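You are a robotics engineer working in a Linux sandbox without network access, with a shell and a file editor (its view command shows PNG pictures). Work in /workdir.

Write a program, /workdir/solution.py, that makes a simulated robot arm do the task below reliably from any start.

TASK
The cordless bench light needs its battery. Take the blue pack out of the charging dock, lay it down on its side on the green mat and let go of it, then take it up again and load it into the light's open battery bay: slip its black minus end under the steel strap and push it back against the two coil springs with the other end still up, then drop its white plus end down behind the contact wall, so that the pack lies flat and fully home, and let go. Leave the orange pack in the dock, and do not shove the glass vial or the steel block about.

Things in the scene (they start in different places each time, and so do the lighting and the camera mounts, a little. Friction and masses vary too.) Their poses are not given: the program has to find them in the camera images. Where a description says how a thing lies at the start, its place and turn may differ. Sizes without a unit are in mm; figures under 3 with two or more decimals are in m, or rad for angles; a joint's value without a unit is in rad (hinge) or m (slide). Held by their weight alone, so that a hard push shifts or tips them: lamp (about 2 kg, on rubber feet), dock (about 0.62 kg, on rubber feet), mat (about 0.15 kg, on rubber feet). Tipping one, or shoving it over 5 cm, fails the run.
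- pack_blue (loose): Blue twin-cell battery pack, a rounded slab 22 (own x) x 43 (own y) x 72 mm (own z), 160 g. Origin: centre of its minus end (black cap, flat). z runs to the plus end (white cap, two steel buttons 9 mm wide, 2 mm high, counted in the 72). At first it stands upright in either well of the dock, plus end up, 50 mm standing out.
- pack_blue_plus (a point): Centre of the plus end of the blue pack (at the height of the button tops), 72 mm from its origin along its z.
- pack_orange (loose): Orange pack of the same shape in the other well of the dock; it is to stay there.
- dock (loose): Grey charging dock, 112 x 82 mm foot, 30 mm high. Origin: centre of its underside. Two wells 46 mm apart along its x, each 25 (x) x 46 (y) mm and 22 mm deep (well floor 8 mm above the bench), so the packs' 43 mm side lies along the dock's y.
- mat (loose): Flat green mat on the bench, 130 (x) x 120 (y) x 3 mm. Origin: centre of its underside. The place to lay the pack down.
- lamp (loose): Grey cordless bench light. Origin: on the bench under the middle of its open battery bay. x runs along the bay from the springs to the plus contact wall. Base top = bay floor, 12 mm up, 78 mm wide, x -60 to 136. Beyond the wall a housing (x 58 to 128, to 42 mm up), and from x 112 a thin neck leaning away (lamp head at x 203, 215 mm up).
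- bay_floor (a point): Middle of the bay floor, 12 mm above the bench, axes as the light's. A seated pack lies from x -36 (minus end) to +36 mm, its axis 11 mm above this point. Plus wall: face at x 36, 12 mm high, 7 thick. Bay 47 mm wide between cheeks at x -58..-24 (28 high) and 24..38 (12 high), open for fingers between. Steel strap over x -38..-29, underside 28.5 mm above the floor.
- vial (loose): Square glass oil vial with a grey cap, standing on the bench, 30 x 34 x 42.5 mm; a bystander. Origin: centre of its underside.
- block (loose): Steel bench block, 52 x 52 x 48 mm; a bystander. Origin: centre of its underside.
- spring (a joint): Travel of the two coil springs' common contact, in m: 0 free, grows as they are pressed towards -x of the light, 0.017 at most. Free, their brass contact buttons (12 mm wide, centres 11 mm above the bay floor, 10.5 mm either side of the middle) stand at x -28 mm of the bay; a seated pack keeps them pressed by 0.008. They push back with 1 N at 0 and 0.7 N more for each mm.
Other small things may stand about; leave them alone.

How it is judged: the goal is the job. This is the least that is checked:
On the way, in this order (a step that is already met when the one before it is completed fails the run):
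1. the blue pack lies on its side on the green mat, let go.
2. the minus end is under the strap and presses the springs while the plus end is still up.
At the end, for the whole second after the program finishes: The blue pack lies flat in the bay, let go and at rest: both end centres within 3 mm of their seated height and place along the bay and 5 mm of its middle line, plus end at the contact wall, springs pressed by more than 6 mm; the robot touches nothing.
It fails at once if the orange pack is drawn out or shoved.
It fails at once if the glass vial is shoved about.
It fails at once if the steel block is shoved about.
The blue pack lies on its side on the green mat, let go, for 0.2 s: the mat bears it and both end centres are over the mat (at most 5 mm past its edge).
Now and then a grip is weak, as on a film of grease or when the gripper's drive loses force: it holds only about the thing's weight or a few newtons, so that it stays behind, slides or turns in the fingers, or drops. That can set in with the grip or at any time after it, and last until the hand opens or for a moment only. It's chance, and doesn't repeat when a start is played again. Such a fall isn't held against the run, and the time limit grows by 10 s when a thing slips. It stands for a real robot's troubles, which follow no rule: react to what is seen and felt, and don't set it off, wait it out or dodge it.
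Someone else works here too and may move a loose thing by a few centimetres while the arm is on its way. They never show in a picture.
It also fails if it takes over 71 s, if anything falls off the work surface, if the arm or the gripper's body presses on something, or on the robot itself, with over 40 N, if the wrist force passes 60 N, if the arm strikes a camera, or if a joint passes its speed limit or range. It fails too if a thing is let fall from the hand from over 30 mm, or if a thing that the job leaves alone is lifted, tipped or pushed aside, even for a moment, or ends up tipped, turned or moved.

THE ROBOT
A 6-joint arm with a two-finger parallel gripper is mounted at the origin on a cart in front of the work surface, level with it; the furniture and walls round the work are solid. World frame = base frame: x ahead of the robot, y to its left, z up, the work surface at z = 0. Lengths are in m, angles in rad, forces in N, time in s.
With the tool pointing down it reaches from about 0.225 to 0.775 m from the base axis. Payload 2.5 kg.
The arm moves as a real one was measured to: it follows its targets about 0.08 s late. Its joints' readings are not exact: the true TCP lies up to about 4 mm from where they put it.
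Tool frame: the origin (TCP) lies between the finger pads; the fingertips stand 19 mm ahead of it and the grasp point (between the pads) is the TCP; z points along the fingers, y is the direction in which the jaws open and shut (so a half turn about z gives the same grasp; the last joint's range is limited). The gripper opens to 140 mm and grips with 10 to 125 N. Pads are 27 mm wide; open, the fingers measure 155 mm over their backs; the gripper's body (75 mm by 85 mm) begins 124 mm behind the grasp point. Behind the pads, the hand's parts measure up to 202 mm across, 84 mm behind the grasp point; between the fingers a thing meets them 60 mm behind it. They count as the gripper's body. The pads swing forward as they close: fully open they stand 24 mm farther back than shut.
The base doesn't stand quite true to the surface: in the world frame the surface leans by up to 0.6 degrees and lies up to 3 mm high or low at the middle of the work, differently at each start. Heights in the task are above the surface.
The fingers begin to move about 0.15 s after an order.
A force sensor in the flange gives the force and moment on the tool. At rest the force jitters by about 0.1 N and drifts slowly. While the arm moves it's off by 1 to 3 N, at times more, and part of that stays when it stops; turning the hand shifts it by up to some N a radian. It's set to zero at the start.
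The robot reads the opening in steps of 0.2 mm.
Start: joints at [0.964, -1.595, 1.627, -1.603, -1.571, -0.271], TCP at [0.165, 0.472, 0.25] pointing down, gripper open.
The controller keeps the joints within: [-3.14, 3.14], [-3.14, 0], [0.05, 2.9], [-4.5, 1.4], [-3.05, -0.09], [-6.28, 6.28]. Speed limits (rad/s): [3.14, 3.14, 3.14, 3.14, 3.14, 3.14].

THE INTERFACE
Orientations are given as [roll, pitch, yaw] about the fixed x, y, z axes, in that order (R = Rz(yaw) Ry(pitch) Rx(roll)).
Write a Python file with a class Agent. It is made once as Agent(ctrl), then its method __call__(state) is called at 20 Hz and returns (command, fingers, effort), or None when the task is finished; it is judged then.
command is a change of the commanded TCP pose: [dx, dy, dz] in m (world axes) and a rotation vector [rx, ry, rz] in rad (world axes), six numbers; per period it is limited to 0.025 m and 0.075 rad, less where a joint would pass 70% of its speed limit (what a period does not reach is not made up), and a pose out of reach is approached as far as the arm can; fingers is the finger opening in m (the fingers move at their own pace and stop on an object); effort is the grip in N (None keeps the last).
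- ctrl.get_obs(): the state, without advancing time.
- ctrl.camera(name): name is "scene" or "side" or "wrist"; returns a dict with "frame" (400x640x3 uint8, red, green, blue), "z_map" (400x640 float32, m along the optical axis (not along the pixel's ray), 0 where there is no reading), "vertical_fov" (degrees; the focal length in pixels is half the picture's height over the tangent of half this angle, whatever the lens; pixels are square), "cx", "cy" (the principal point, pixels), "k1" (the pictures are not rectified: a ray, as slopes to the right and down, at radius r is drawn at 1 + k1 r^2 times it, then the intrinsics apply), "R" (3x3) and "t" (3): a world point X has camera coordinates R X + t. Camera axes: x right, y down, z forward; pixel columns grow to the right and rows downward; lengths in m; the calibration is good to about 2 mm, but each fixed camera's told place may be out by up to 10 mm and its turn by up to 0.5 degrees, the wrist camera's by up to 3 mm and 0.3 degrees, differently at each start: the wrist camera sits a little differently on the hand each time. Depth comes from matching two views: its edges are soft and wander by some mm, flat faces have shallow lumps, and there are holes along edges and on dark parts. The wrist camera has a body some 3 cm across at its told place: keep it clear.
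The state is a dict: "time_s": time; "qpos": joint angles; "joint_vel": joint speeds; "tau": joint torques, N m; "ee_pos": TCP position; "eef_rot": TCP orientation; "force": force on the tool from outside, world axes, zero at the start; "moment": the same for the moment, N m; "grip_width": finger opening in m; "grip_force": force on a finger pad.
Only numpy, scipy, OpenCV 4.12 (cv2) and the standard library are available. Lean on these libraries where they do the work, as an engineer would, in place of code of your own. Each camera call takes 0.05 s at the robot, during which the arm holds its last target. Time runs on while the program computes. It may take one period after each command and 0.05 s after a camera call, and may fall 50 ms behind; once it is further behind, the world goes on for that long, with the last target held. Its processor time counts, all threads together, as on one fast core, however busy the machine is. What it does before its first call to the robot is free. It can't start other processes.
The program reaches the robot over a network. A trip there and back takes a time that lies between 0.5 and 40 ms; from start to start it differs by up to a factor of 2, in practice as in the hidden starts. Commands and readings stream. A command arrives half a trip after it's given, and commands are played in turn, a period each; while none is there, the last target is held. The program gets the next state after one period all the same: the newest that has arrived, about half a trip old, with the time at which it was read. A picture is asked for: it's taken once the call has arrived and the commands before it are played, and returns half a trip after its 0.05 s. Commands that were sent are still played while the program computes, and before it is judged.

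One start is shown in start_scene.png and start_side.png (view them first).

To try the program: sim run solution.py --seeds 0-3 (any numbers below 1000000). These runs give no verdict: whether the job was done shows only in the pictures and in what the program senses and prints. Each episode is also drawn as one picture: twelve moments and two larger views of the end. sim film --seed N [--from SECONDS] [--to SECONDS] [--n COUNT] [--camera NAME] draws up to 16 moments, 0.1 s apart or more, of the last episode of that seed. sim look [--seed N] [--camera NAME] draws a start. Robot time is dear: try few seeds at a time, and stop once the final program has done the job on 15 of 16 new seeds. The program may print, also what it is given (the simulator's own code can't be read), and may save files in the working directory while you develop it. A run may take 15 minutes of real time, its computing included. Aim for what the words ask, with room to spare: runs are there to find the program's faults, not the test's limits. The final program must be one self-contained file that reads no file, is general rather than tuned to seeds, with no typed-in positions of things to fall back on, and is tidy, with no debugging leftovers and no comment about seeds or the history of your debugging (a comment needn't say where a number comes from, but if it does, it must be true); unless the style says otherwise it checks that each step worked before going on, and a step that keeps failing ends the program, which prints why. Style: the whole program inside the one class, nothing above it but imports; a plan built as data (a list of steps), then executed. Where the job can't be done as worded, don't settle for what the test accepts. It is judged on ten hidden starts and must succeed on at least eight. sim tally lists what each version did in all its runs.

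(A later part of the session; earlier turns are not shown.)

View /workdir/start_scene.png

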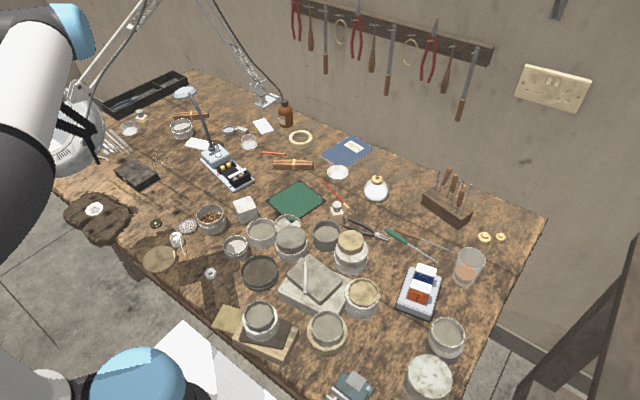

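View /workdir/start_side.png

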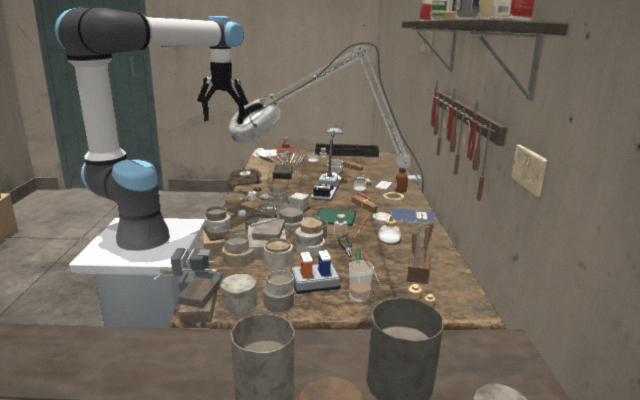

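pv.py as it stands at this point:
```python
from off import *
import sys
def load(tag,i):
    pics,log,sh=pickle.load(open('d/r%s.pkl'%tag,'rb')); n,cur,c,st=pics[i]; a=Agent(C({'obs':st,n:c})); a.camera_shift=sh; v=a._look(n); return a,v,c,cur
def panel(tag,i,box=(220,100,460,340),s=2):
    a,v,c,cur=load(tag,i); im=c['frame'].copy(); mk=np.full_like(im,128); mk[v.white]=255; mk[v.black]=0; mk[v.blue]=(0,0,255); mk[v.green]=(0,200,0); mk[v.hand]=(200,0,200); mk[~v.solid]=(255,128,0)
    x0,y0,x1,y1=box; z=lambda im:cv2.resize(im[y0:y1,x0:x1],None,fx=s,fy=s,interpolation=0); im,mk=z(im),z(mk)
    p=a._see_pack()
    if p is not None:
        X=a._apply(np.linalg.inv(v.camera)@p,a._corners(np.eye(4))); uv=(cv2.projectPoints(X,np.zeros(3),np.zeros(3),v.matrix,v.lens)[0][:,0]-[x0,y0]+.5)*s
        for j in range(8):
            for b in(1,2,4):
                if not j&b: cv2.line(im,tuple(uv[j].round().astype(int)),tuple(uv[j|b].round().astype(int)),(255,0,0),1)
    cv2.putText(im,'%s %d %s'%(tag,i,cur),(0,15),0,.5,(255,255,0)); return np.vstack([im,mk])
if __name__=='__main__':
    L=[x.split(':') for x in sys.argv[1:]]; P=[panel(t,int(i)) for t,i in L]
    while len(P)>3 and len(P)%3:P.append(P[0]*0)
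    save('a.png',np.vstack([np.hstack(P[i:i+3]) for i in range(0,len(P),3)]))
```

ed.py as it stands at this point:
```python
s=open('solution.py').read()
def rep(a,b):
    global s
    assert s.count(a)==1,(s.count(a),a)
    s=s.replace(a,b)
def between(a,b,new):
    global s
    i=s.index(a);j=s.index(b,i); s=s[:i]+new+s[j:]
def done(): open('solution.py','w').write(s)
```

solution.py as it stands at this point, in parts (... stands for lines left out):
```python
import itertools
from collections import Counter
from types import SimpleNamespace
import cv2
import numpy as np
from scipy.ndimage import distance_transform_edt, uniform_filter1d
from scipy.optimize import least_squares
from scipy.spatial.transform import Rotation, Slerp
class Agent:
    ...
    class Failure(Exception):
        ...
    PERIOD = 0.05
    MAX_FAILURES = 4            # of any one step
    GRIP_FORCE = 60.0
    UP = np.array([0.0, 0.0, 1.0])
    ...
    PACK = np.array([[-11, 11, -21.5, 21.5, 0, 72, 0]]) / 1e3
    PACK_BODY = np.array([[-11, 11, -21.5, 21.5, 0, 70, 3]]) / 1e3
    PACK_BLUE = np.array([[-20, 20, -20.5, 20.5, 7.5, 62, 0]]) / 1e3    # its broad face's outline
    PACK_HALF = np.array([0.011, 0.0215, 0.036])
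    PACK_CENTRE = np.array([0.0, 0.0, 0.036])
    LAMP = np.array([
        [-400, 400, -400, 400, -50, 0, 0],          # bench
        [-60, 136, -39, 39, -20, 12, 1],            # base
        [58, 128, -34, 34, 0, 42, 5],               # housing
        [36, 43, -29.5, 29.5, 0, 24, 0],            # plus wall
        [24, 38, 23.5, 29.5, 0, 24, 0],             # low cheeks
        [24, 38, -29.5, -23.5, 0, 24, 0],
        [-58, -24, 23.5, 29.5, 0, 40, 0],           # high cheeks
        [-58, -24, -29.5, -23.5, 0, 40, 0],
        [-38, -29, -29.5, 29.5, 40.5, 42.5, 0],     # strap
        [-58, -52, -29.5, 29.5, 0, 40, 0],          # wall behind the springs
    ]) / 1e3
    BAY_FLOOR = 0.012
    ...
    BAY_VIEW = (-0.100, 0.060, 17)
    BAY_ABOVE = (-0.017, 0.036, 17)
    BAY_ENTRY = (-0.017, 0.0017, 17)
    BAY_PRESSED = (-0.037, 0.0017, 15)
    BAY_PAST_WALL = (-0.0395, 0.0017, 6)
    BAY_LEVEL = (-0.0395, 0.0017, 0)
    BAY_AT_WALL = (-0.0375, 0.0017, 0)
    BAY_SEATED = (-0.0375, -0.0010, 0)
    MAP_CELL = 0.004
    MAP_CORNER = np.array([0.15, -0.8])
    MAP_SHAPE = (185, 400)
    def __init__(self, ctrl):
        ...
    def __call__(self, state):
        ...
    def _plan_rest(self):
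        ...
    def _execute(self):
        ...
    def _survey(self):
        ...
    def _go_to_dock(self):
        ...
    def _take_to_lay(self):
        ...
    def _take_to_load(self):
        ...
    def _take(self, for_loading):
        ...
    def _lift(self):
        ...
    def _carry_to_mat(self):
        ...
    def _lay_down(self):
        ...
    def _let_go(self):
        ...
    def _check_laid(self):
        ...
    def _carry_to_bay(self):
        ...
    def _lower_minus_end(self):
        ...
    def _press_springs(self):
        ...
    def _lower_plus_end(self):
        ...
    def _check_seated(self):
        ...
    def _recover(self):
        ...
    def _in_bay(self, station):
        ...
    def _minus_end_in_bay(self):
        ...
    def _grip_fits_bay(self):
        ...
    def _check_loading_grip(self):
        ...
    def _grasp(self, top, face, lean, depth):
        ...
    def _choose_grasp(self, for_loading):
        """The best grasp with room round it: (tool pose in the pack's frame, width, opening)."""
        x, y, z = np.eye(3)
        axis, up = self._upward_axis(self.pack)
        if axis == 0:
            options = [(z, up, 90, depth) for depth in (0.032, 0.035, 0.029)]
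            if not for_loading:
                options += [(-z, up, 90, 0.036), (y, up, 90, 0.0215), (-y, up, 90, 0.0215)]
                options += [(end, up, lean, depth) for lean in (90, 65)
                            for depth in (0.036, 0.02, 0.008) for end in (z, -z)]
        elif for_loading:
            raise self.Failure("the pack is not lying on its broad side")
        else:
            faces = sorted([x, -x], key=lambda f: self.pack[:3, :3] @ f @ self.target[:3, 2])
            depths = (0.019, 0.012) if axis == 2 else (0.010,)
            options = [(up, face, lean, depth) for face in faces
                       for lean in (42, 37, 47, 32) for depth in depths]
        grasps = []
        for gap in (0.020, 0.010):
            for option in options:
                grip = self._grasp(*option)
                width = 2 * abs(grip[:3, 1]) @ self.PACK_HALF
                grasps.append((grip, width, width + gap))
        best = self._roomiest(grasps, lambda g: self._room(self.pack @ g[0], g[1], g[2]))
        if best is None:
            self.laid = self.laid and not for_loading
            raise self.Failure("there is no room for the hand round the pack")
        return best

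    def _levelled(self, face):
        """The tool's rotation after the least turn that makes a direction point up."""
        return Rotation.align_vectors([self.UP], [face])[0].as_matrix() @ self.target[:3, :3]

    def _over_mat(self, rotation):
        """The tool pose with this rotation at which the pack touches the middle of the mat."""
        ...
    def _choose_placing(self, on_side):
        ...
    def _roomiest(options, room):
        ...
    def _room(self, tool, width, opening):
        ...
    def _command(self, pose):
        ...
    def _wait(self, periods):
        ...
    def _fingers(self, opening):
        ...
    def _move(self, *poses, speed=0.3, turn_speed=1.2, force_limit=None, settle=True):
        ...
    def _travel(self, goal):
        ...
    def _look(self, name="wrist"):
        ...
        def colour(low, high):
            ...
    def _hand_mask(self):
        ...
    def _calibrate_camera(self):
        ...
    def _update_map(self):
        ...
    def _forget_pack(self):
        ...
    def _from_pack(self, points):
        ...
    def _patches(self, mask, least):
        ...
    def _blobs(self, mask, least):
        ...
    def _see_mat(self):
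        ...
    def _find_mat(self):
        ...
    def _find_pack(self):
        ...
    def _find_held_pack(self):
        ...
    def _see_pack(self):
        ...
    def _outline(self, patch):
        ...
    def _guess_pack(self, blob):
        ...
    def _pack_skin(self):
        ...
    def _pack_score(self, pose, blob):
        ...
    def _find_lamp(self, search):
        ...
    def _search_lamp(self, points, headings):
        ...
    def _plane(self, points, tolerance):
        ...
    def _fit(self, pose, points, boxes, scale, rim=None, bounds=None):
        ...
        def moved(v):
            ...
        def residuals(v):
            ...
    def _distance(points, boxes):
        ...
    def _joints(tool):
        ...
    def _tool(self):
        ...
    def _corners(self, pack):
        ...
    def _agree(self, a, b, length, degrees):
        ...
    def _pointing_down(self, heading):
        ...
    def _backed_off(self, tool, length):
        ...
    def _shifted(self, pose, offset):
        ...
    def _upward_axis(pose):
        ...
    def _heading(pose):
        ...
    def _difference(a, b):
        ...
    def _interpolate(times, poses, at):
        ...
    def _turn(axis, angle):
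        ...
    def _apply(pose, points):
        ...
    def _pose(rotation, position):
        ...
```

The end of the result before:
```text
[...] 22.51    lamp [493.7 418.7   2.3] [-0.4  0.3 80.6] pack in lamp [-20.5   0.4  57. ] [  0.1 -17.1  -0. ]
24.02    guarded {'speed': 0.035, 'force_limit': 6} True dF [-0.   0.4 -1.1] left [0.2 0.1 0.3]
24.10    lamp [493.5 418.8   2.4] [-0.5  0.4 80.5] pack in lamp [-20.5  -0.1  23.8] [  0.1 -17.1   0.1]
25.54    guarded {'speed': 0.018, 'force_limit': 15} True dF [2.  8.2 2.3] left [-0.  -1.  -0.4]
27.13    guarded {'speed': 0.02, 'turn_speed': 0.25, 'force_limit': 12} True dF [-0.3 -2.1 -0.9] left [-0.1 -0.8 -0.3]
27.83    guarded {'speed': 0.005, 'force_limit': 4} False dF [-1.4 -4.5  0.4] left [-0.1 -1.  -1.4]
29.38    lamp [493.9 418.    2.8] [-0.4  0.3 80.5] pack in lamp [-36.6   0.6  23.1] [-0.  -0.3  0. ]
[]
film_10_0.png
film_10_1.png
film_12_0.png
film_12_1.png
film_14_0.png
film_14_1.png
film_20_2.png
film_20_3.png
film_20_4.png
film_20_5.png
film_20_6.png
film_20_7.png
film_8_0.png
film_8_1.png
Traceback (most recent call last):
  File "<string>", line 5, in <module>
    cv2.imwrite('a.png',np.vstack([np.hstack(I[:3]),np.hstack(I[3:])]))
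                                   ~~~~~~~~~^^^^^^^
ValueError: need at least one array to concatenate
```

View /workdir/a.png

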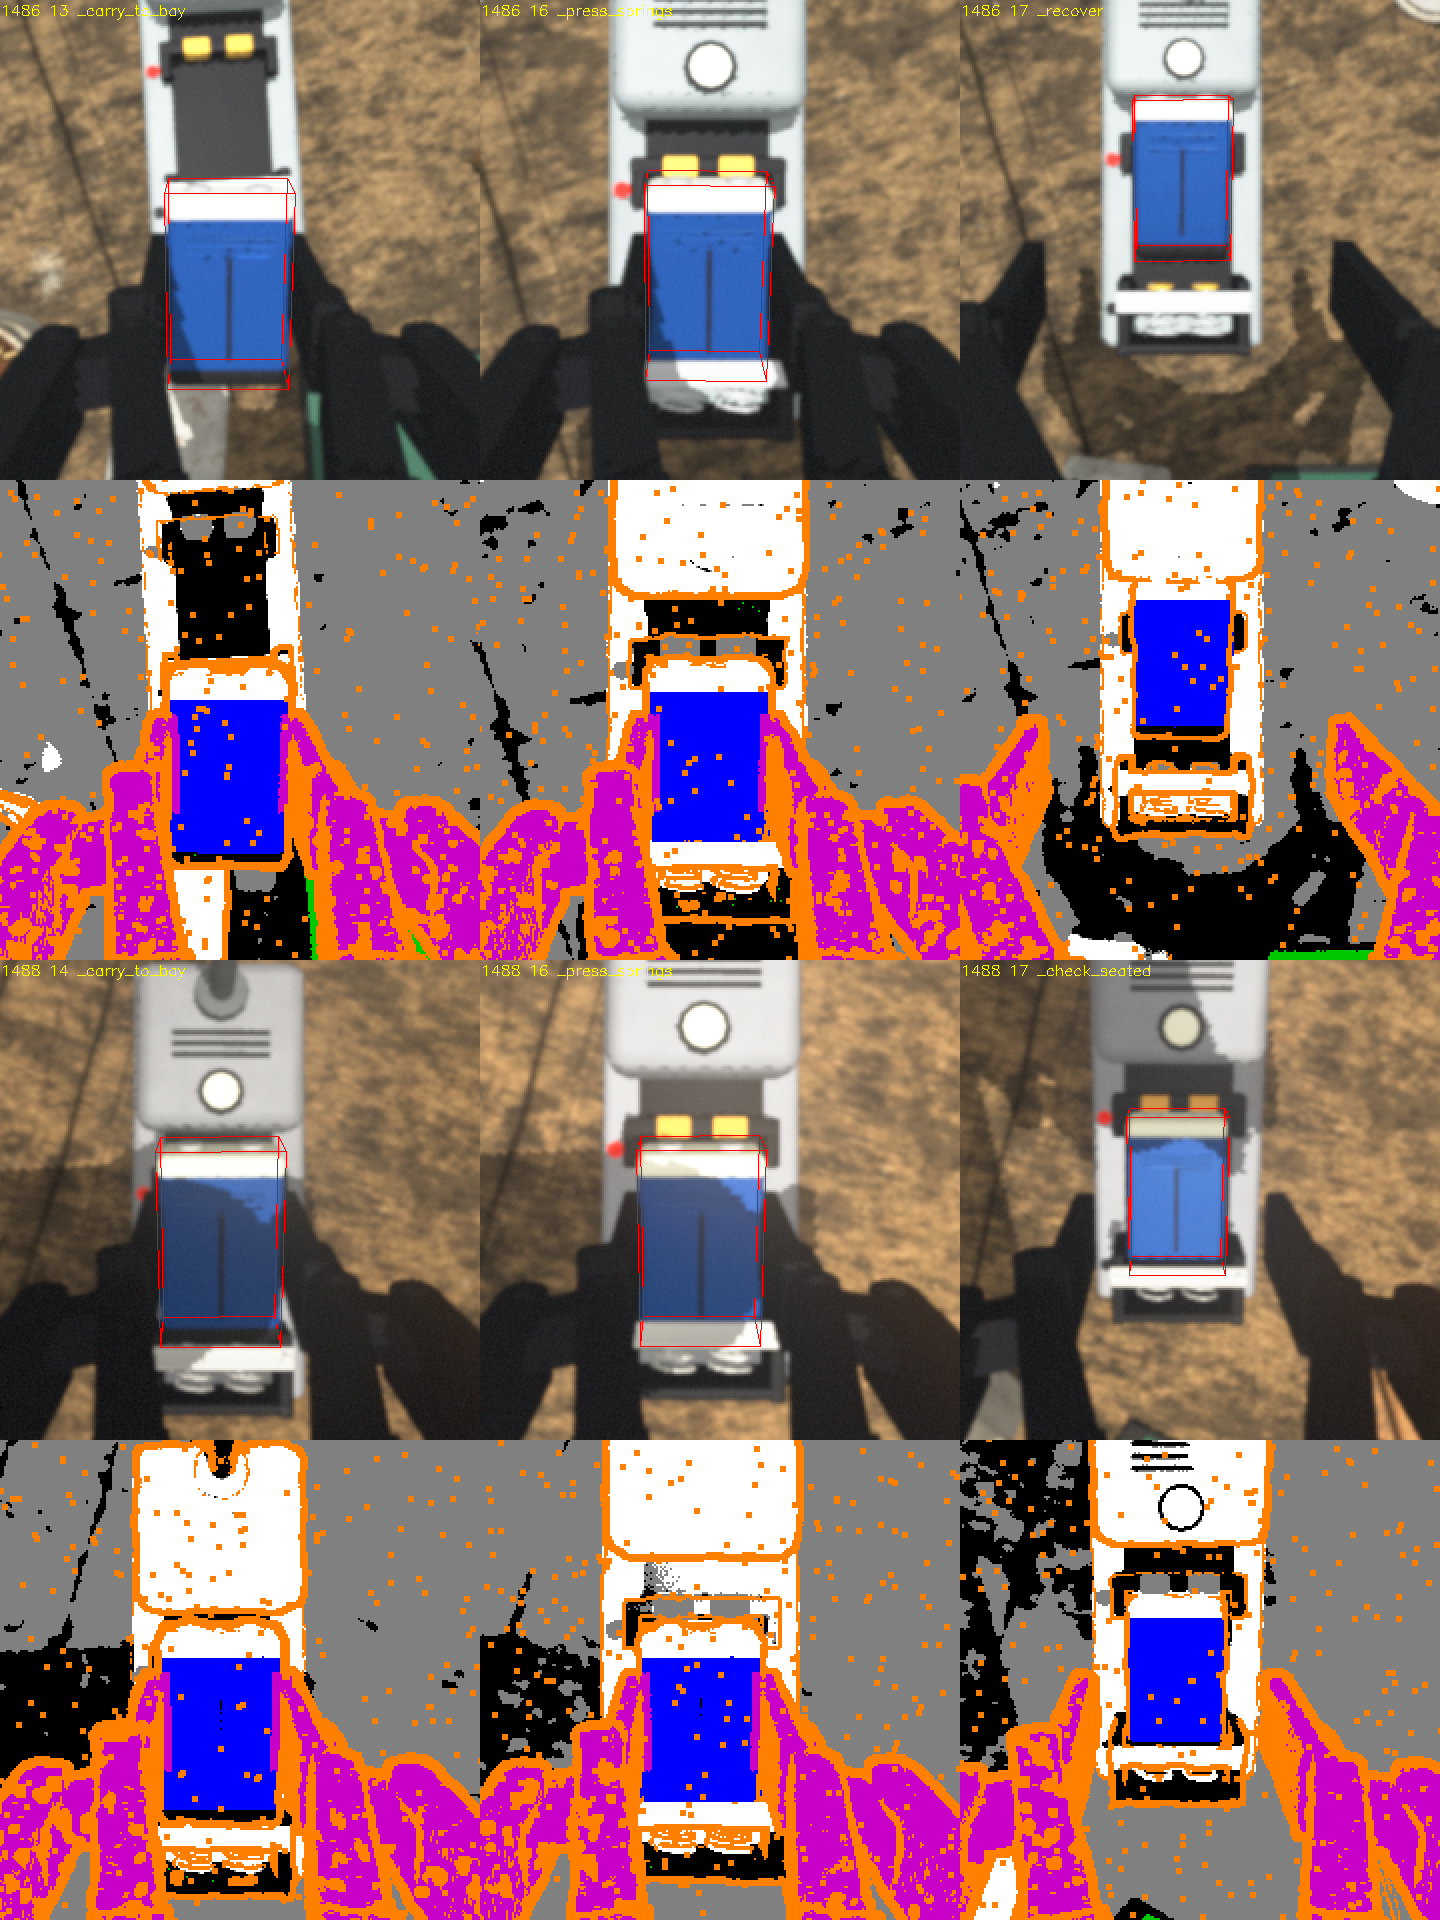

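```bash
cd /workdir; cat > ends.py <<'E'
import cv2,glob,numpy as np,sys
I=[]
for s in sys.argv[1:]:
    f=max(glob.glob('pics/film_*_%s.png'%s),key=lambda f:int(f.split('_')[1])); im=cv2.imread(f)[675:]
    im=np.hstack([im[120:360,200:400],im[160:400,790:1000]]); im=cv2.convertScaleAbs(im,alpha=1.5); cv2.putText(im,s,(5,20),0,.7,(0,255,255),2); I.append(im)
while len(I)%4:I.append(I[0]*0)
cv2.imwrite('ends.png',np.vstack([np.hstack(I[i:i+4]) for i in range(0,len(I),4)]))
E
python3 ends.py 2 3 4 5 6 7
cat > audit.py <<'E'
from pv import *
import collections
for f in sorted(glob.glob('d/r*.pkl')):
    pics,log,sh=pickle.load(open(f,'rb')); PP=[]
    for i,(n,cur,c,st) in enumerate(pics):
        if n!='wrist' or i<2: continue
        a=Agent(C({'obs':st,n:c})); a.camera_shift=sh; v=a._look(n); a.pack=a._see_pack()
        if a.pack is None: continue
        a._update_map(); PP.append(a.map[a.map[...,2]>.02])
    P=np.vstack(PP); P=P[np.unique((P/.004).round(),axis=0,return_index=True)[1]]
    best={}
    for cur,st,T in log[::2]:
        a.state=st; T=a._tool(); h=st['grip_width']*500; l=max(h+31,65)
        B=np.array([[-19,19,-l,l,-150,-52,0],[-38,38,-63,63,-225,-124,0],[30,100,-28,8,-225,-187,0]])/1e3
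        Q=a._apply(np.linalg.inv(T),P); d=a._distance(Q,B); j=d.argmin()
        if d[j]<best.get(cur,(1,))[0]: best[cur]=(d[j],P[j],Q[j])
    print(f,'elbow',np.round([min(l[1]['qpos'][2] for l in log),max(l[1]['qpos'][2] for l in log)],2))
    for k,(d,p,q) in sorted(best.items(),key=lambda x:x[1][0])[:3]: print('   ',k,round(d*1e3),(p*1e3).round(),(q*1e3).round())
E
python3 audit.py
```

View /workdir/ends.png

```text
d/r1595.pkl elbow [0.54 2.63]
    _take_to_lay 20 [ 438. -124.   61.] [-34. -47. -39.]
    _lift 20 [ 438. -124.   61.] [-34. -47. -39.]
    _lay_down 32 [679. 276.  24.] [ 49.  76. -47.]
d/r1598.pkl elbow [0.51 2.63]
    _take_to_lay 27 [ 444. -146.   66.] [-45. -39. -45.]
    _lift 27 [ 444. -146.   66.] [-45. -39. -45.]
    _lay_down 41 [564. 302.  44.] [ 53. -87. -73.]
d/r1599.pkl elbow [0.26 1.99]
    _take_to_lay 11 [ 600. -278.   83.] [-29. -48. -47.]
    _lift 11 [ 600. -278.   83.] [-29. -48. -47.]
    _lay_down 39 [495. 250.  47.] [  6. -97. -30.]
d/r1600.pkl elbow [0.91 2.69]
    _take_to_lay 22 [ 436. -164.   59.] [-33.  12. -35.]
    _lift 22 [ 436. -164.   59.] [-33.  12. -34.]
    _lay_down 41 [680. 272.  24.] [ 57.  79. -51.]
d/r1632.pkl elbow [0.37 1.98]
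    _take_to_lay 13 [ 610. -271.   87.] [-28. -33. -43.]
    _lift 14 [ 610. -271.   87.] [-29. -33. -42.]
    _lay_down 29 [486. 263.  52.] [ 27. -93. -66.]
d/r1635.pkl elbow [0.89 2.59]
    _take_to_lay 20 [ 416. -176.   64.] [-35. -63. -39.]
    _lift 20 [ 416. -176.   64.] [-35. -63. -39.]
    _lay_down 39 [693. 257.  27.] [ 52.  84. -46.]
```

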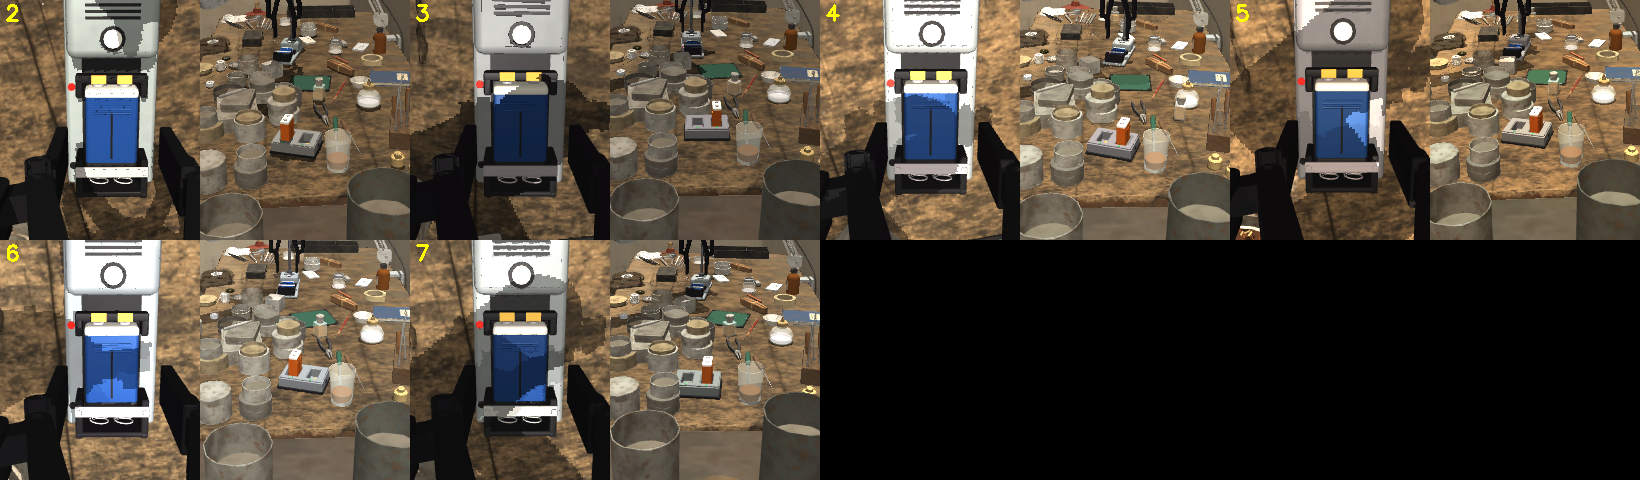

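```bash
cd /workdir; python3 - <<'E'
from ed import *
between("        if axis == 0:\n            options = [(z, up","    def _levelled(",'''        if axis == 0:
            usual = [(z, up, 90, depth) for depth in (0.032, 0.035, 0.029)]
            others = [(end, up, lean, depth) for lean in (90, 65, 115)
                      for end, depth in ((z, 0.036), (z, 0.02), (-z, 0.02), (y, 0.0215),
                                         (-y, 0.0215), (z, 0.006), (-z, 0.006))]
        elif for_loading:
            raise self.Failure("the pack is not lying on its broad side")
        else:
            faces = sorted([x, -x], key=lambda f: self.pack[:3, :3] @ f @ self.target[:3, 2])
            depths = (0.019, 0.012) if axis == 2 else (0.010,)
            usual = [(up, face, lean, depth) for face in faces
                     for lean in (42, 37, 47, 32) for depth in depths]
            others = [(up, face, lean, 0.008) for lean in (15, 0) for face in faces]
        for options in [usual] if for_loading else [usual, others]:
            grips = [self._grasp(*option) for option in options]
            widths = [2 * abs(grip[:3, 1]) @ self.PACK_HALF for grip in grips]
            grasps = [(grip, width, width + gap) for gap in (0.020, 0.010)
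                      for grip, width in zip(grips, widths)]
            best = self._roomiest(grasps, lambda g: self._room(self.pack @ g[0], g[1], g[2]))
            if best is not None:
                return best
        if for_loading:
            self.laid = False       # another grasp may bring it back to the mat
        raise self.Failure("there is no room for the hand round the pack")

''')
done()
E
cat > inj_tail.py <<'E'

Dbg=Agent
class Agent(Dbg):
    def __init__(s,c):
        super().__init__(c); s.fault=None; s.t0=None; s.over=False
        for i,f in enumerate(open('/workdir/faults.txt').read().split()):
            try: os.close(os.open('/workdir/d/lock%d'%i,os.O_CREAT|os.O_EXCL)); s.fault=f.split(','); break
            except FileExistsError: pass
        print('fault',s.fault)
    def __call__(s,st):
        r=super().__call__(st)
        if r is None or s.over: return r
        step,dt,kind=s.fault
        if s.t0 is None and s.cur==step: s.t0=st['time_s']+float(dt)
        if s.t0 is not None and st['time_s']>=s.t0:
            if r[1]>.02 and st['time_s']>s.t0+.3 or kind=='drop' and st['time_s']>s.t0+.3: s.over=True
            elif r[1]<.02: return r[0],(.052 if kind=='drop' else float(kind)),r[2]
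        return r
E
cat > inj.sh <<'E'
rm -f d/lock* d/r*; echo $2 > faults.txt; cat solution.py dbg_tail.py inj_tail.py > inj.py; sim run inj.py --seeds $1 | grep -v drawn
E
sh inj.sh 10-13 "_carry_to_mat,0.7,drop _carry_to_mat,2.0,drop _carry_to_bay,0.7,drop _carry_to_mat,1.2,0.0429"
```

```text
seed 10: stopped at 55.04 s: the program stopped with an error, or used up its computing time (55.04 s, 1.91 s of it while the program computed)
  peaks (forces smoothed over 0.04 s; joint_speed as a share of its limit): {'wrist_N': 19.2, 'joint_speed': 0.46}
  printed:
    Traceback (most recent call last):
      File "/workdir/inj.py", line 1028, in __call__
        r=super().__call__(st)
      File "/workdir/inj.py", line 989, in __call__
        if r is None or (st['time_s']>69 and len(s.log)%20==0): s.dump()
                                                                ~~~~~~^^
      File "/workdir/inj.py", line 993, in dump
        pickle.dump((s.pics,s.log,s.camera_shift),open('/workdir/d/r%d.pkl'%s.tag,'wb'))
        ~~~~~~~~~~~^^^^^^^^^^^^^^^^^^^^^^^^^^^^^^^^^^^^^^^^^^^^^^^^^^^^^^^^^^^^^^^^^^^^^
    OSError: [Errno 27] File too large
    tag 1788
    fault ['_carry_to_mat', '2.0', 'drop']
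    10.7 s: 'carry it to the mat' failed: the pack has left the fingers
    33.8 s: 'lower the plus end' failed: the plus end caught on the wall
    40.9 s: 'lower the plus end' failed: the plus end caught on the wall
    48.0 s: 'lower the plus end' failed: the plus end caught on the wall
    55.0 s: 'lower the plus end' failed: the plus end caught on the wall
    Giving up: 'lower the plus end' failed 4 times.
seed 11: ran (51.03 s, 2.72 s of it while the program computed)
  peaks (forces smoothed over 0.04 s; joint_speed as a share of its limit): {'wrist_N': 9.24, 'joint_speed': 0.44}
  printed:
    tag 1787
    fault ['_carry_to_bay', '0.7', 'drop']
    22.6 s: 'carry it to the bay' failed: the pack has shifted in the fingers
    22.6 s: 'recover the pack' failed: the pack has left the fingers
    24.8 s: 'take the pack again' failed: there is no room for the hand round the pack
    49.6 s: the pack is seated in the light.
seed 12: ran (49.3 s, 1.96 s of it while the program computed)
  peaks (forces smoothed over 0.04 s; joint_speed as a share of its limit): {'wrist_N': 8.83, 'joint_speed': 0.53}
  printed:
    tag 1790
    fault ['_carry_to_mat', '1.2', '0.0429']
    17.4 s: 'check it lies on the mat' failed: the pack is not lying on its broad side
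    47.8 s: the pack is seated in the light.
seed 13: stopped at 56.32 s: the program stopped with an error, or used up its computing time (56.32 s, 3.02 s of it while the program computed)
  peaks (forces smoothed over 0.04 s; joint_speed as a share of its limit): {'wrist_N': 9.3, 'joint_speed': 0.44}; upsets: ['mat was moved 32 mm at 10.2 s']
  printed:
    Traceback (most recent call last):
      File "/workdir/inj.py", line 1028, in __call__
        r=super().__call__(st)
      File "/workdir/inj.py", line 989, in __call__
        if r is None or (st['time_s']>69 and len(s.log)%20==0): s.dump()
                                                                ~~~~~~^^
      File "/workdir/inj.py", line 993, in dump
        pickle.dump((s.pics,s.log,s.camera_shift),open('/workdir/d/r%d.pkl'%s.tag,'wb'))
        ~~~~~~~~~~~^^^^^^^^^^^^^^^^^^^^^^^^^^^^^^^^^^^^^^^^^^^^^^^^^^^^^^^^^^^^^^^^^^^^^
    OSError: [Errno 27] File too large
    tag 1791
    fault ['_carry_to_mat', '0.7', 'drop']
    10.1 s: 'carry it to the mat' failed: the pack has left the fingers
    34.0 s: 'lower the plus end' failed: the plus end caught on the wall
    41.8 s: 'lower the plus end' failed: the plus end caught on the wall
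    48.9 s: 'lower the plus end' failed: the plus end caught on the wall
    56.3 s: 'lower the plus end' failed: the plus end caught on the wall
    Giving up: 'lower the plus end' failed 4 times.
4 run
```

```bash
cd /workdir; ls -la d/r*; sed -n '/_carry_to_mat/,$p' d/r1788.txt | cut -c1-150 | head -100; echo; sed -n '/_carry_to_bay/,$p' d/r1791.txt | cut -c1-150 | head -24; echo;  sed -n '/_carry_to_bay/,$p' d/r1787.txt | cut -c1-150 | head -50; echo; sed -n '/_carry_to_mat/,$p' d/r1790.txt | cut -c1-150 | head -50
```

```bash
cd /workdir; sim film --seed 10 --from 30 --to 35 --n 12 --camera wrist
```

```text
-rw-r--r-- 1 agent agent 66916151 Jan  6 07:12 d/r1787.pkl
-rw-r--r-- 1 agent agent     7805 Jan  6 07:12 d/r1787.txt
-rw-r--r-- 1 agent agent 67108864 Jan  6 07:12 d/r1788.pkl
-rw-r--r-- 1 agent agent     9694 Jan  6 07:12 d/r1788.txt
-rw-r--r-- 1 agent agent 57945244 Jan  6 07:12 d/r1790.pkl
-rw-r--r-- 1 agent agent     7204 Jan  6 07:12 d/r1790.txt
-rw-r--r-- 1 agent agent 67108864 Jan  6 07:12 d/r1791.pkl
-rw-r--r-- 1 agent agent    10016 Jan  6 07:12 d/r1791.txt
8.03 _carry_to_mat
8.03       room 0.56 [584.  193.2  42.6] [180.   47.6  80. ]
8.03       room 0.78 [578.1 193.3  42.6] [180.   47.6 100. ]
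8.03       room 2.16 [589.4 191.1  42.6] [180.   47.6  60. ]
10.68 _recover
12.33    guarded {'speed': 0.12, 'force_limit': 20} True dF [-0.3 -0.6 -0.9] left [-0.  -0.   0.1]
12.77    pic 7 pack [569.4 163.6  17.1] [-111.3  -89.7  -15. ] sc 0.86
12.77 _take_to_lay
12.77       room 1.42 [593.2 195.8  28.7] [-1.797e+02  1.000e-01  5.370e+01]
14.50    pic 8 pack [567.6 163.2  15. ] [-147.5  -89.5   20.6] sc 1.00
14.50       room 1.46 [591.7 195.2  26.4] [-179.7    0.4   53.1]
15.75    guarded {'speed': 0.06, 'force_limit': 8} True dF [ 0.5 -0.7 -0.1] left [0.  0.  0.1]
15.83    pic 9 pack [567.9 163.8  15. ] [-138.9  -89.5   12.1] sc 0.99
16.41    pic 10 pack [568.2 163.6  14.9] [-142.8  -89.5   16.1] sc 0.98
16.41       held [12.1  0.1 39.4] [  0. -90.  -0.] w 40.2 gf 59.9
16.41 _lift
16.96    guarded {'speed': 0.06, 'force_limit': 15} True dF [ 1.3 -0.4 -5.7] left [0.1 0.  0.1]
17.04    pic 11 pack [567.9 163.4  28.3] [-150.   -89.5   23.3] sc 0.98
17.04       held [12.2 -0.1 39.5] [-180.   -89.9  180. ] w 40.2 gf 59.4
17.59 _carry_to_mat
17.59       room 3.65 [582.8 179.5  38.2] [1.80e+02 1.00e-01 5.31e+01]
18.38    pic 12 pack [559.2 147.8  76. ] [-135.4  -89.9    8.9] sc 0.97
18.38       held [12.1  0.  39.5] [ -0. -90.   0.] w 40.2 gf 59.4
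18.38    mat [0.58033228 0.17524195 0.0040366 ]
18.38 _lay_down
19.38    guarded {'speed': 0.07, 'turn_speed': 0.4, 'force_limit': 6} True dF [0.  0.2 0.5] left [0.2 0.  0.3]
19.46    pic 13 pack [558.6 146.4  29.7] [-30.5 -89.9 -96.5] sc 0.99
19.46       held [12.2 -0.1 39.5] [-180.   -89.9  180. ] w 40.2 gf 59.4
20.21    guarded {'speed': 0.03, 'turn_speed': 0.4, 'force_limit': 5} True dF [ 0.1 -0.1 -0.1] left [0.2 0.  0.2]
20.29    pic 14 pack [558.6 146.5  16.9] [-120.5  -89.9   -6.1] sc 0.97
20.29       held [12.2  0.1 39.5] [ 180.  -90. -180.] w 40.2 gf 59.4
20.99    guarded {'speed': 0.006, 'turn_speed': 0.4, 'force_limit': 2.5} False dF [-0.2 -0.1  2.3] left [ 0.2 -0.1 -2.8]
21.07    pic 15 pack [558.6 146.4  14.9] [-112.9  -89.7  -13.7] sc 0.99
21.07       held [12.2  0.1 39.5] [  0. -90.  -0.] w 40.2 gf 59.6
21.07 _let_go
22.37 _check_laid
22.55    pic 16 pack [558.4 145.9  14.8] [-1.269e+02 -8.950e+01  1.000e-01] sc 1.00
22.55    mat [0.57856369 0.17107996 0.00406121]
22.55 _take_to_load
22.55       room 1.51 [582.4 178.   26.3] [-179.6    0.3   53.3]
23.03    pic 17 pack [558.5 146.2  14.9] [-126.8  -89.3   -0. ] sc 0.99
23.03       room 1.43 [582.6 178.2  26.3] [-179.5    0.4   53.2]
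24.23    guarded {'speed': 0.06, 'force_limit': 8} True dF [ 0.3 -0.2 -0.6] left [0.1 0.  0.1]
24.32    pic 18 pack [558.6 146.4  15. ] [-145.   -89.4   18.5] sc 0.99
24.85    pic 19 pack [559.1 146.6  14.9] [-142.9  -89.5   16.3] sc 0.99
24.85       held [12.2  0.  39.5] [  0.  -89.9  -0. ] w 40.2 gf 59.8
24.85 _lift
25.40    guarded {'speed': 0.06, 'force_limit': 15} True dF [ 1.3 -0.5 -7.4] left [0.1 0.  0.1]
25.48    pic 20 pack [558.7 146.5  28.5] [-124.1  -89.3   -2.6] sc 0.96
25.48       held [12.  -0.1 39.5] [ -0. -90.   0.] w 41.4 gf 35.4
26.02 _carry_to_bay
27.36    pic 21 pack [523.5 262.7  96.1] [ -0.4 -73.1 -99.2] sc 0.97
27.36       held [12.   0.1 39.6] [ -0.  -89.9   0. ] w 41.4 gf 35.4
27.36    lamp [5.355e+02 3.584e+02 5.000e-01] [ 0.6  0.4 78. ] pack in lamp [-96.8  -7.   95. ] [ -0.6 -17.3   2.2]
28.68    pic 22 pack [531.8 338.9  58.8] [ -1.9 -73.4 -99.8] sc 0.95
28.68       held [12.   0.2 39.6] [  0.  -89.9  -0. ] w 41.4 gf 35.4
28.68    lamp [536.2 358.6   1.3] [ 0.5  0.5 78. ] pack in lamp [-20.8   0.9  57.3] [  0.1 -17.1   0. ]
28.68 _lower_minus_end
30.19    guarded {'speed': 0.035, 'force_limit': 6} True dF [ 0.4 -0.1 -0.1] left [0.2 0.1 0.3]
30.19 _press_springs
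30.27    pic 23 pack [532.  339.   25.5] [  -1.3  -73.6 -100.6] sc 0.98
30.27       held [12.   0.5 39.6] [ -0.  -89.9   0. ] w 41.4 gf 35.4
30.27    lamp [536.1 359.    1.4] [ 0.5  0.6 77.9] pack in lamp [-20.7   0.2  23.9] [  0.1 -17.    0.1]
31.74    guarded {'speed': 0.018, 'force_limit': 15} True dF [1.2 7.5 0.1] left [ 0.  -0.8 -0.3]
31.82    pic 24 pack [528.6 323.4  25.6] [ -2.2 -75.6 -99.9] sc 0.78
31.82       held [13.4  0.4 37.5] [  0.  -89.8  -0. ] w 39.8 gf 66.2
32.27    guarded {'speed': 0.018, 'force_limit': 15} True dF [0.3 0.2 0.2] left [ 0.  -0.9 -0.3]
32.35    pic 25 pack [528.1 321.3  26.4] [  -0.9  -75.4 -101.3] sc 0.77
32.35       held [13.4  0.4 37.4] [ -0.  -89.8   0. ] w 39.8 gf 66.2
32.35 _lower_plus_end
33.80    guarded {'speed': 0.02, 'turn_speed': 0.25, 'force_limit': 12} False dF [ 0.5 -7.8 -1.3] left [ 0.3  1.8 -0.1]
33.80 _recover
35.30    guarded {'speed': 0.12, 'force_limit': 20} True dF [-0.5  0.7 -0.1] left [-0.1 -0.  -0.1]
35.73    pic 26 pack [527.7 320.   26.8] [-120.2  -89.4   17.4] sc 0.80
35.73 _take_to_load
35.73       room 2.29 [536.6 359.   38.3] [-179.5    0.3   77.3]
36.22    pic 27 pack [528.4 319.9  26.7] [-107.6  -89.6    5.8] sc 0.78
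36.22       room 2.43 [536.6 359.1  38.4] [-1.796e+02  1.000e-01  7.820e+01]
37.47    guarded {'speed': 0.06, 'force_limit': 8} True dF [-0.2  0.  -0.6] left [0.  0.  0.1]
37.55    pic 28 pack [528.1 320.6  26.6] [-97.7 -89.6  -4.5] sc 0.89
38.14    pic 29 pack [527.9 320.5  26.2] [-112.   -89.5   10. ] sc 0.89
38.14       held [12.2  0.4 39.5] [  0.  -89.9  -0. ] w 40.0 gf 61.5
38.14 _press_springs
38.27    pic 30 pack [528.2 320.4  26.2] [-124.2  -89.7   22.3] sc 0.88
38.27       held [12.3  0.3 39.5] [ -0.  -89.9   0. ] w 40.0 gf 61.5
38.27    lamp [535.8 355.8   1.9] [ 0.5  0.5 78. ] pack in lamp [-36.4   0.4  24. ] [-0.1 -0.3  0.2]
39.42    guarded {'speed': 0.018, 'force_limit': 15} True dF [ 0.9  6.7 -1. ] left [ 0.1 -0.7 -0.2]
39.51    pic 31 pack [527.7 317.9  26.8] [  -2.   -75.5 -100. ] sc 0.78
39.51       held [12.2  0.4 39.3] [ -0.  -89.9   0. ] w 40.0 gf 61.4
39.51 _lower_plus_end
40.86    guarded {'speed': 0.02, 'turn_speed': 0.25, 'force_limit': 12} False dF [ 0.6 -3.6  5.7] left [-0.2  1.1 -2.2]
40.86 _recover
42.41    guarded {'speed': 0.12, 'force_limit': 20} True dF [0.7 0.1 0.2] left [-0.  -0.  -0.1]
42.84    pic 32 pack [528.  318.3  28.3] [-25.7 -88.6 -76.7] sc 0.89
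42.84 _take_to_load
42.84       room 2.36 [536.7 357.1  40.9] [-179.4   -1.3   77.6]
43.38    pic 33 pack [528.3 318.1  28.2] [-10.6 -88.7 -91.6] sc 0.87
43.38       room 2.95 [536.7 356.9  40.8] [-179.8   -1.3   77.8]
44.62    guarded {'speed': 0.06, 'force_limit': 8} True dF [-0.3  0.8  0.6] left [0.  0.  0.1]
44.71    pic 34 pack [528.3 318.8  28.3] [-17.7 -88.7 -84.6] sc 0.87

26.63 _carry_to_bay
28.01    pic 21 pack [539.1 306.7  86. ] [ -0.8 -73.2 -99.6] sc 0.96
28.01       held [12.2  0.1 39.8] [ -0.  -89.8   0. ] w 40.2 gf 59.2
28.01    lamp [559.8 407.6  -0.8] [ 0.2  0.3 81.6] pack in lamp [-103.3    5.7   86.3] [ -0.2 -17.1  -1.5]
29.38    pic 22 pack [556.7 388.   57.4] [ -1.  -73.1 -97.7] sc 0.96
29.38       held [12.2  0.3 39.7] [  0. -90.  -0.] w 40.2 gf 59.2
29.38    lamp [ 5.599e+02  4.077e+02 -2.000e-01] [ 0.1  0.3 81.5] pack in lamp [-20.3   0.2  57.6] [  0.1 -17.3   0.1]
29.38 _lower_minus_end
30.86    guarded {'speed': 0.035, 'force_limit': 6} True dF [ 0.2 -0.4  0.4] left [0.1 0.1 0.2]
30.86 _press_springs
30.93    pic 23 pack [556.8 387.7  23.9] [ -2.  -73.4 -96.7] sc 0.95
30.93       held [12.2  0.3 39.7] [ -0.  -89.9   0. ] w 40.2 gf 59.2
30.93    lamp [ 5.600e+02  4.077e+02 -1.000e-01] [ 0.1  0.4 81.6] pack in lamp [-20.3   0.2  23.9] [ -0.  -17.   -0.1]
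32.42    guarded {'speed': 0.018, 'force_limit': 15} True dF [2.4 8.4 0.8] left [ 0.1 -1.1 -0.4]
32.50    pic 24 pack [554.2 369.8  24.9] [ -1.3 -75.3 -97.3] sc 0.64
32.50       held [12.2  0.1 39.4] [ -0.  -89.9   0. ] w 40.2 gf 59.2
32.50 _lower_plus_end
34.01    guarded {'speed': 0.02, 'turn_speed': 0.25, 'force_limit': 12} False dF [-1.  -7.8  0.2] left [0.1 1.3 0. ]
34.01 _recover
35.51    guarded {'speed': 0.12, 'force_limit': 20} True dF [ 0.3 -0.1 -0.3] left [-0.1 -0.  -0.1]
35.94    pic 25 pack [554.1 369.   25.1] [-109.9  -89.6   11.2] sc 0.81
35.94 _take_to_load
35.94       room 2.17 [560.2 408.6  36.7] [-1.796e+02  1.000e-01  8.130e+01]
36.48    pic 26 pack [553.8 368.8  25. ] [-96.7 -89.7  -2.5] sc 0.80

21.24 _carry_to_bay
22.59    pic 16 pack [504.6 252.6  51.8] [-164.2  -86.7   67. ] sc 1.00
22.59       held [47.1  1.  29.5] [ -0.  -69.7   0. ] w 27.6 gf 0.0
22.59 _recover
22.64 _recover
24.34    guarded {'speed': 0.12, 'force_limit': 20} True dF [-0.5  0.8 -0.5] left [-0.1  0.  -0.1]
24.78    pic 17 pack [506.2 250.5  45.9] [-68.9 -74.3 -29.7] sc 0.87
24.78 _take_to_load
24.78 _recover
25.88    pic 18 pack [506.  250.6  46. ] [-69.6 -74.  -29.2] sc 0.91
25.88 _take_to_lay
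25.88       room 0.89 [509.8 254.9  57.8] [165.    5.5 -99.6]
25.88       room 0.64 [515.8 283.8  64.5] [-164.2   18.6   87.1]
25.88       room 1.48 [518.4 299.5  66.1] [-164.2   18.6   87.1]
27.25    pic 19 pack [507.4 250.6  48.4] [-69.6 -74.4 -28.8] sc 0.94
27.25       room 1.16 [516.5 288.4  63.5] [-165.3   -5.4   80.9]
29.05    guarded {'speed': 0.06, 'force_limit': 8} True dF [-0.1 -1.2  0.8] left [0.1 0.  0. ]
29.15    pic 20 pack [506.2 251.4  47.1] [-68.9 -74.4 -29.2] sc 0.98
29.70    pic 21 pack [506.8 251.2  46.6] [-67.9 -75.  -30.7] sc 0.99
29.70       held [13.7  0.1 39.8] [ 180.   -89.8 -180. ] w 40.0 gf 60.7
29.70 _lift
30.25    guarded {'speed': 0.06, 'force_limit': 15} True dF [ 0.7  0.5 -5.2] left [0.  0.  0.1]
30.34    pic 22 pack [506.8 251.   60.4] [-68.2 -75.2 -30.5] sc 0.96
30.34       held [13.7 -0.  39.8] [ 180.   -89.9 -180. ] w 40.0 gf 60.4
30.89 _carry_to_mat
30.89       room 4.37 [598.  193.5  26.6] [1.8e+02 1.0e-01 8.0e+01]
32.13    pic 23 pack [591.  154.2  62.6] [ 82.4 -89.5 177.1] sc 0.96
32.13       held [13.8 -0.3 39.9] [-180.   -89.8  180. ] w 40.0 gf 60.3
32.13    mat [ 0.59646332  0.19367327 -0.00089235]
32.13 _lay_down
32.98    guarded {'speed': 0.07, 'turn_speed': 0.4, 'force_limit': 6} True dF [-0.1  0.5 -0.1] left [0.2 0.  0.2]
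33.08    pic 24 pack [589.9 158.3  25. ] [ 91.6 -89.4 168.4] sc 0.96
33.08       held [13.8 -0.1 39.8] [ 180.   -89.8 -180. ] w 40.0 gf 60.3
33.83    guarded {'speed': 0.03, 'turn_speed': 0.4, 'force_limit': 5} True dF [-0.2 -0.2 -0.1] left [0.1 0.  0.2]
33.92    pic 25 pack [590.1 158.2  12. ] [ 95.6 -89.2 164. ] sc 0.99
33.92       held [13.7 -0.4 39.8] [-180.   -89.9  180. ] w 40.0 gf 60.3
34.67    guarded {'speed': 0.006, 'turn_speed': 0.4, 'force_limit': 2.5} False dF [-1.5 -0.1  2.5] left [-0.1  0.  -3.1]
34.77    pic 26 pack [590.1 158.3  10.3] [ 96.6 -89.2 163.3] sc 0.99
34.77       held [13.7 -0.2 39.8] [ 180.   -89.9 -180. ] w 40.0 gf 60.7
34.77 _let_go
36.12 _check_laid
36.32    pic 27 pack [589.9 157.6  10.1] [139.3 -89.3 120.3] sc 0.99
36.32    mat [ 0.59655881  0.18955405 -0.0007943 ]
36.32 _take_to_load
36.32       room 1.11 [597.  197.1  21.5] [179.5   0.5  79.6]
36.86    pic 28 pack [589.9 157.5  10.1] [124.2 -89.2 135.4] sc 0.99
36.86       room 1.42 [596.9 196.9  21.5] [179.4   0.4  79.6]
38.06    guarded {'speed': 0.06, 'force_limit': 8} True dF [-0.4  0.1  0.6] left [0.1 0.  0.1]
38.15    pic 29 pack [589.6 158.4  10.4] [136.4 -89.1 123.1] sc 0.97
38.70    pic 30 pack [589.9 158.4  10.3] [127.8 -89.1 131.6] sc 0.98

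8.48 _carry_to_mat
8.48       room 1.44 [614.3 217.7  30.4] [180.   52.6  60. ]
11.57    pic 7 pack [603.  199.2  10.3] [-0.2 25.7 59.8] sc 0.93
11.57       held [-10.7  -0.5  72.4] [180.   26.9   0. ] w 43.0 gf 1.6
11.57    mat [0.60173416 0.19881685 0.00614333]
11.57       room 4.53 [596.8 189.3  78.6] [180.   26.9  60. ]
12.97    pic 8 pack [601.7 198.5  56.2] [ 0.1  0.2 59.7] sc 0.89
12.97       held [-10.7  -0.3  72.3] [180.   26.8   0. ] w 43.0 gf 1.5
12.97    mat [0.60027277 0.19733399 0.00503551]
12.97 _lay_down
13.88    guarded {'speed': 0.07, 'turn_speed': 0.4, 'force_limit': 6} True dF [0.2 0.  0.6] left [0.1 0.  0.2]
13.97    pic 9 pack [600.4 197.3  19.8] [-0.1 -0.1 60. ] sc 0.88
13.97       held [-10.7  -0.2  72.4] [180.   26.9   0. ] w 43.0 gf 1.5
14.77    guarded {'speed': 0.03, 'turn_speed': 0.4, 'force_limit': 5} True dF [-0.1 -0.1 -0.5] left [ 0.1 -0.   0.2]
14.87    pic 10 pack [600.4 197.1   6.9] [-0.4  0.1 59.9] sc 0.98
14.87       held [-10.7  -0.2  72.4] [180.   26.8  -0. ] w 43.0 gf 1.5
15.72    guarded {'speed': 0.006, 'turn_speed': 0.4, 'force_limit': 2.5} False dF [-0.2  0.1  0.7] left [ 0.1 -0.1 -2.4]
15.82    pic 11 pack [600.3 197.2   4.6] [-0.2  0.1 59.7] sc 0.84
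15.82       held [-10.6  -0.1  72.2] [180.   26.8   0. ] w 43.0 gf 1.7
15.82 _let_go
17.18 _check_laid
17.37    pic 12 pack [600.5 196.8   4.8] [-1.4  0.6 59. ] sc 0.96
17.37    mat [0.60006136 0.19683492 0.00526974]
17.37 _recover
18.01    pic 13 pack [600.7 196.7   4.9] [-1.4  0.6 59.8] sc 0.91
18.01 _take_to_lay
18.01       room 2.31 [607.8 211.5  57.7] [-178.1  -42.5 -121.4]
21.85    pic 14 pack [601.8 196.9   5.6] [-0.2  0.8 60.3] sc 0.96
21.85       room 2.40 [609.9 211.4  58.4] [-179.7  -42.8 -119.9]
23.05    guarded {'speed': 0.06, 'force_limit': 8} True dF [ 0.3 -0.7 -1.1] left [ 0.  0. -0.]
23.15    pic 15 pack [601.1 197.3   5.3] [-0.9  0.5 59.9] sc 0.95
23.70    pic 16 pack [602.  196.7   5.5] [-0.6  0.2 60. ] sc 0.98
23.70       held [16.7  0.  53.3] [180.  -42.6 180. ] w 40.0 gf 59.3
23.70 _lift
24.31    guarded {'speed': 0.06, 'force_limit': 15} True dF [ 0.2 -1.1 -5.1] left [-0.  -0.   0.1]
24.40    pic 17 pack [602.  196.5  19.1] [ 0.3  0.3 60. ] sc 0.98
24.40       held [16.6  0.7 53.3] [-180.   -42.5 -180. ] w 40.0 gf 59.1
25.00 _carry_to_mat
25.00       room 0.49 [590.8 182.2  32.9] [-180.    47.5 -119.9]
25.00       room 1.02 [596.4 179.9  32.9] [-180.    47.5  -99.9]
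26.99    pic 18 pack [605.6 232.   65.7] [ 85.8 -89.2  -5.3] sc 0.74
26.99       held [16.9  0.5 53. ] [-180.   -42.5 -180. ] w 40.0 gf 59.1
26.99    mat [0.59832358 0.19975685 0.00234302]
26.99 _lay_down
27.89    guarded {'speed': 0.07, 'turn_speed': 0.4, 'force_limit': 6} True dF [-0.1 -0.1  0.1] left [0.2 0.  0.2]
27.98    pic 19 pack [604.7 235.3  28.3] [103.  -89.4 -22.7] sc 0.75
27.98       held [16.9  0.9 53.1] [180.  -42.7 180. ] w 40.0 gf 59.1
28.73    guarded {'speed': 0.03, 'turn_speed': 0.4, 'force_limit': 5} True dF [ 0.7 -0.5  0.4] left [0.1 0.  0.2]
28.83    pic 20 pack [603.5 235.5  15. ] [ 51.5 -89.7  29.9] sc 0.52
28.83       held [16.9  0.8 53.3] [-180.   -42.5 -180. ] w 40.0 gf 59.1
```

```text
picture: /workdir/pics/part_0_10.png
```

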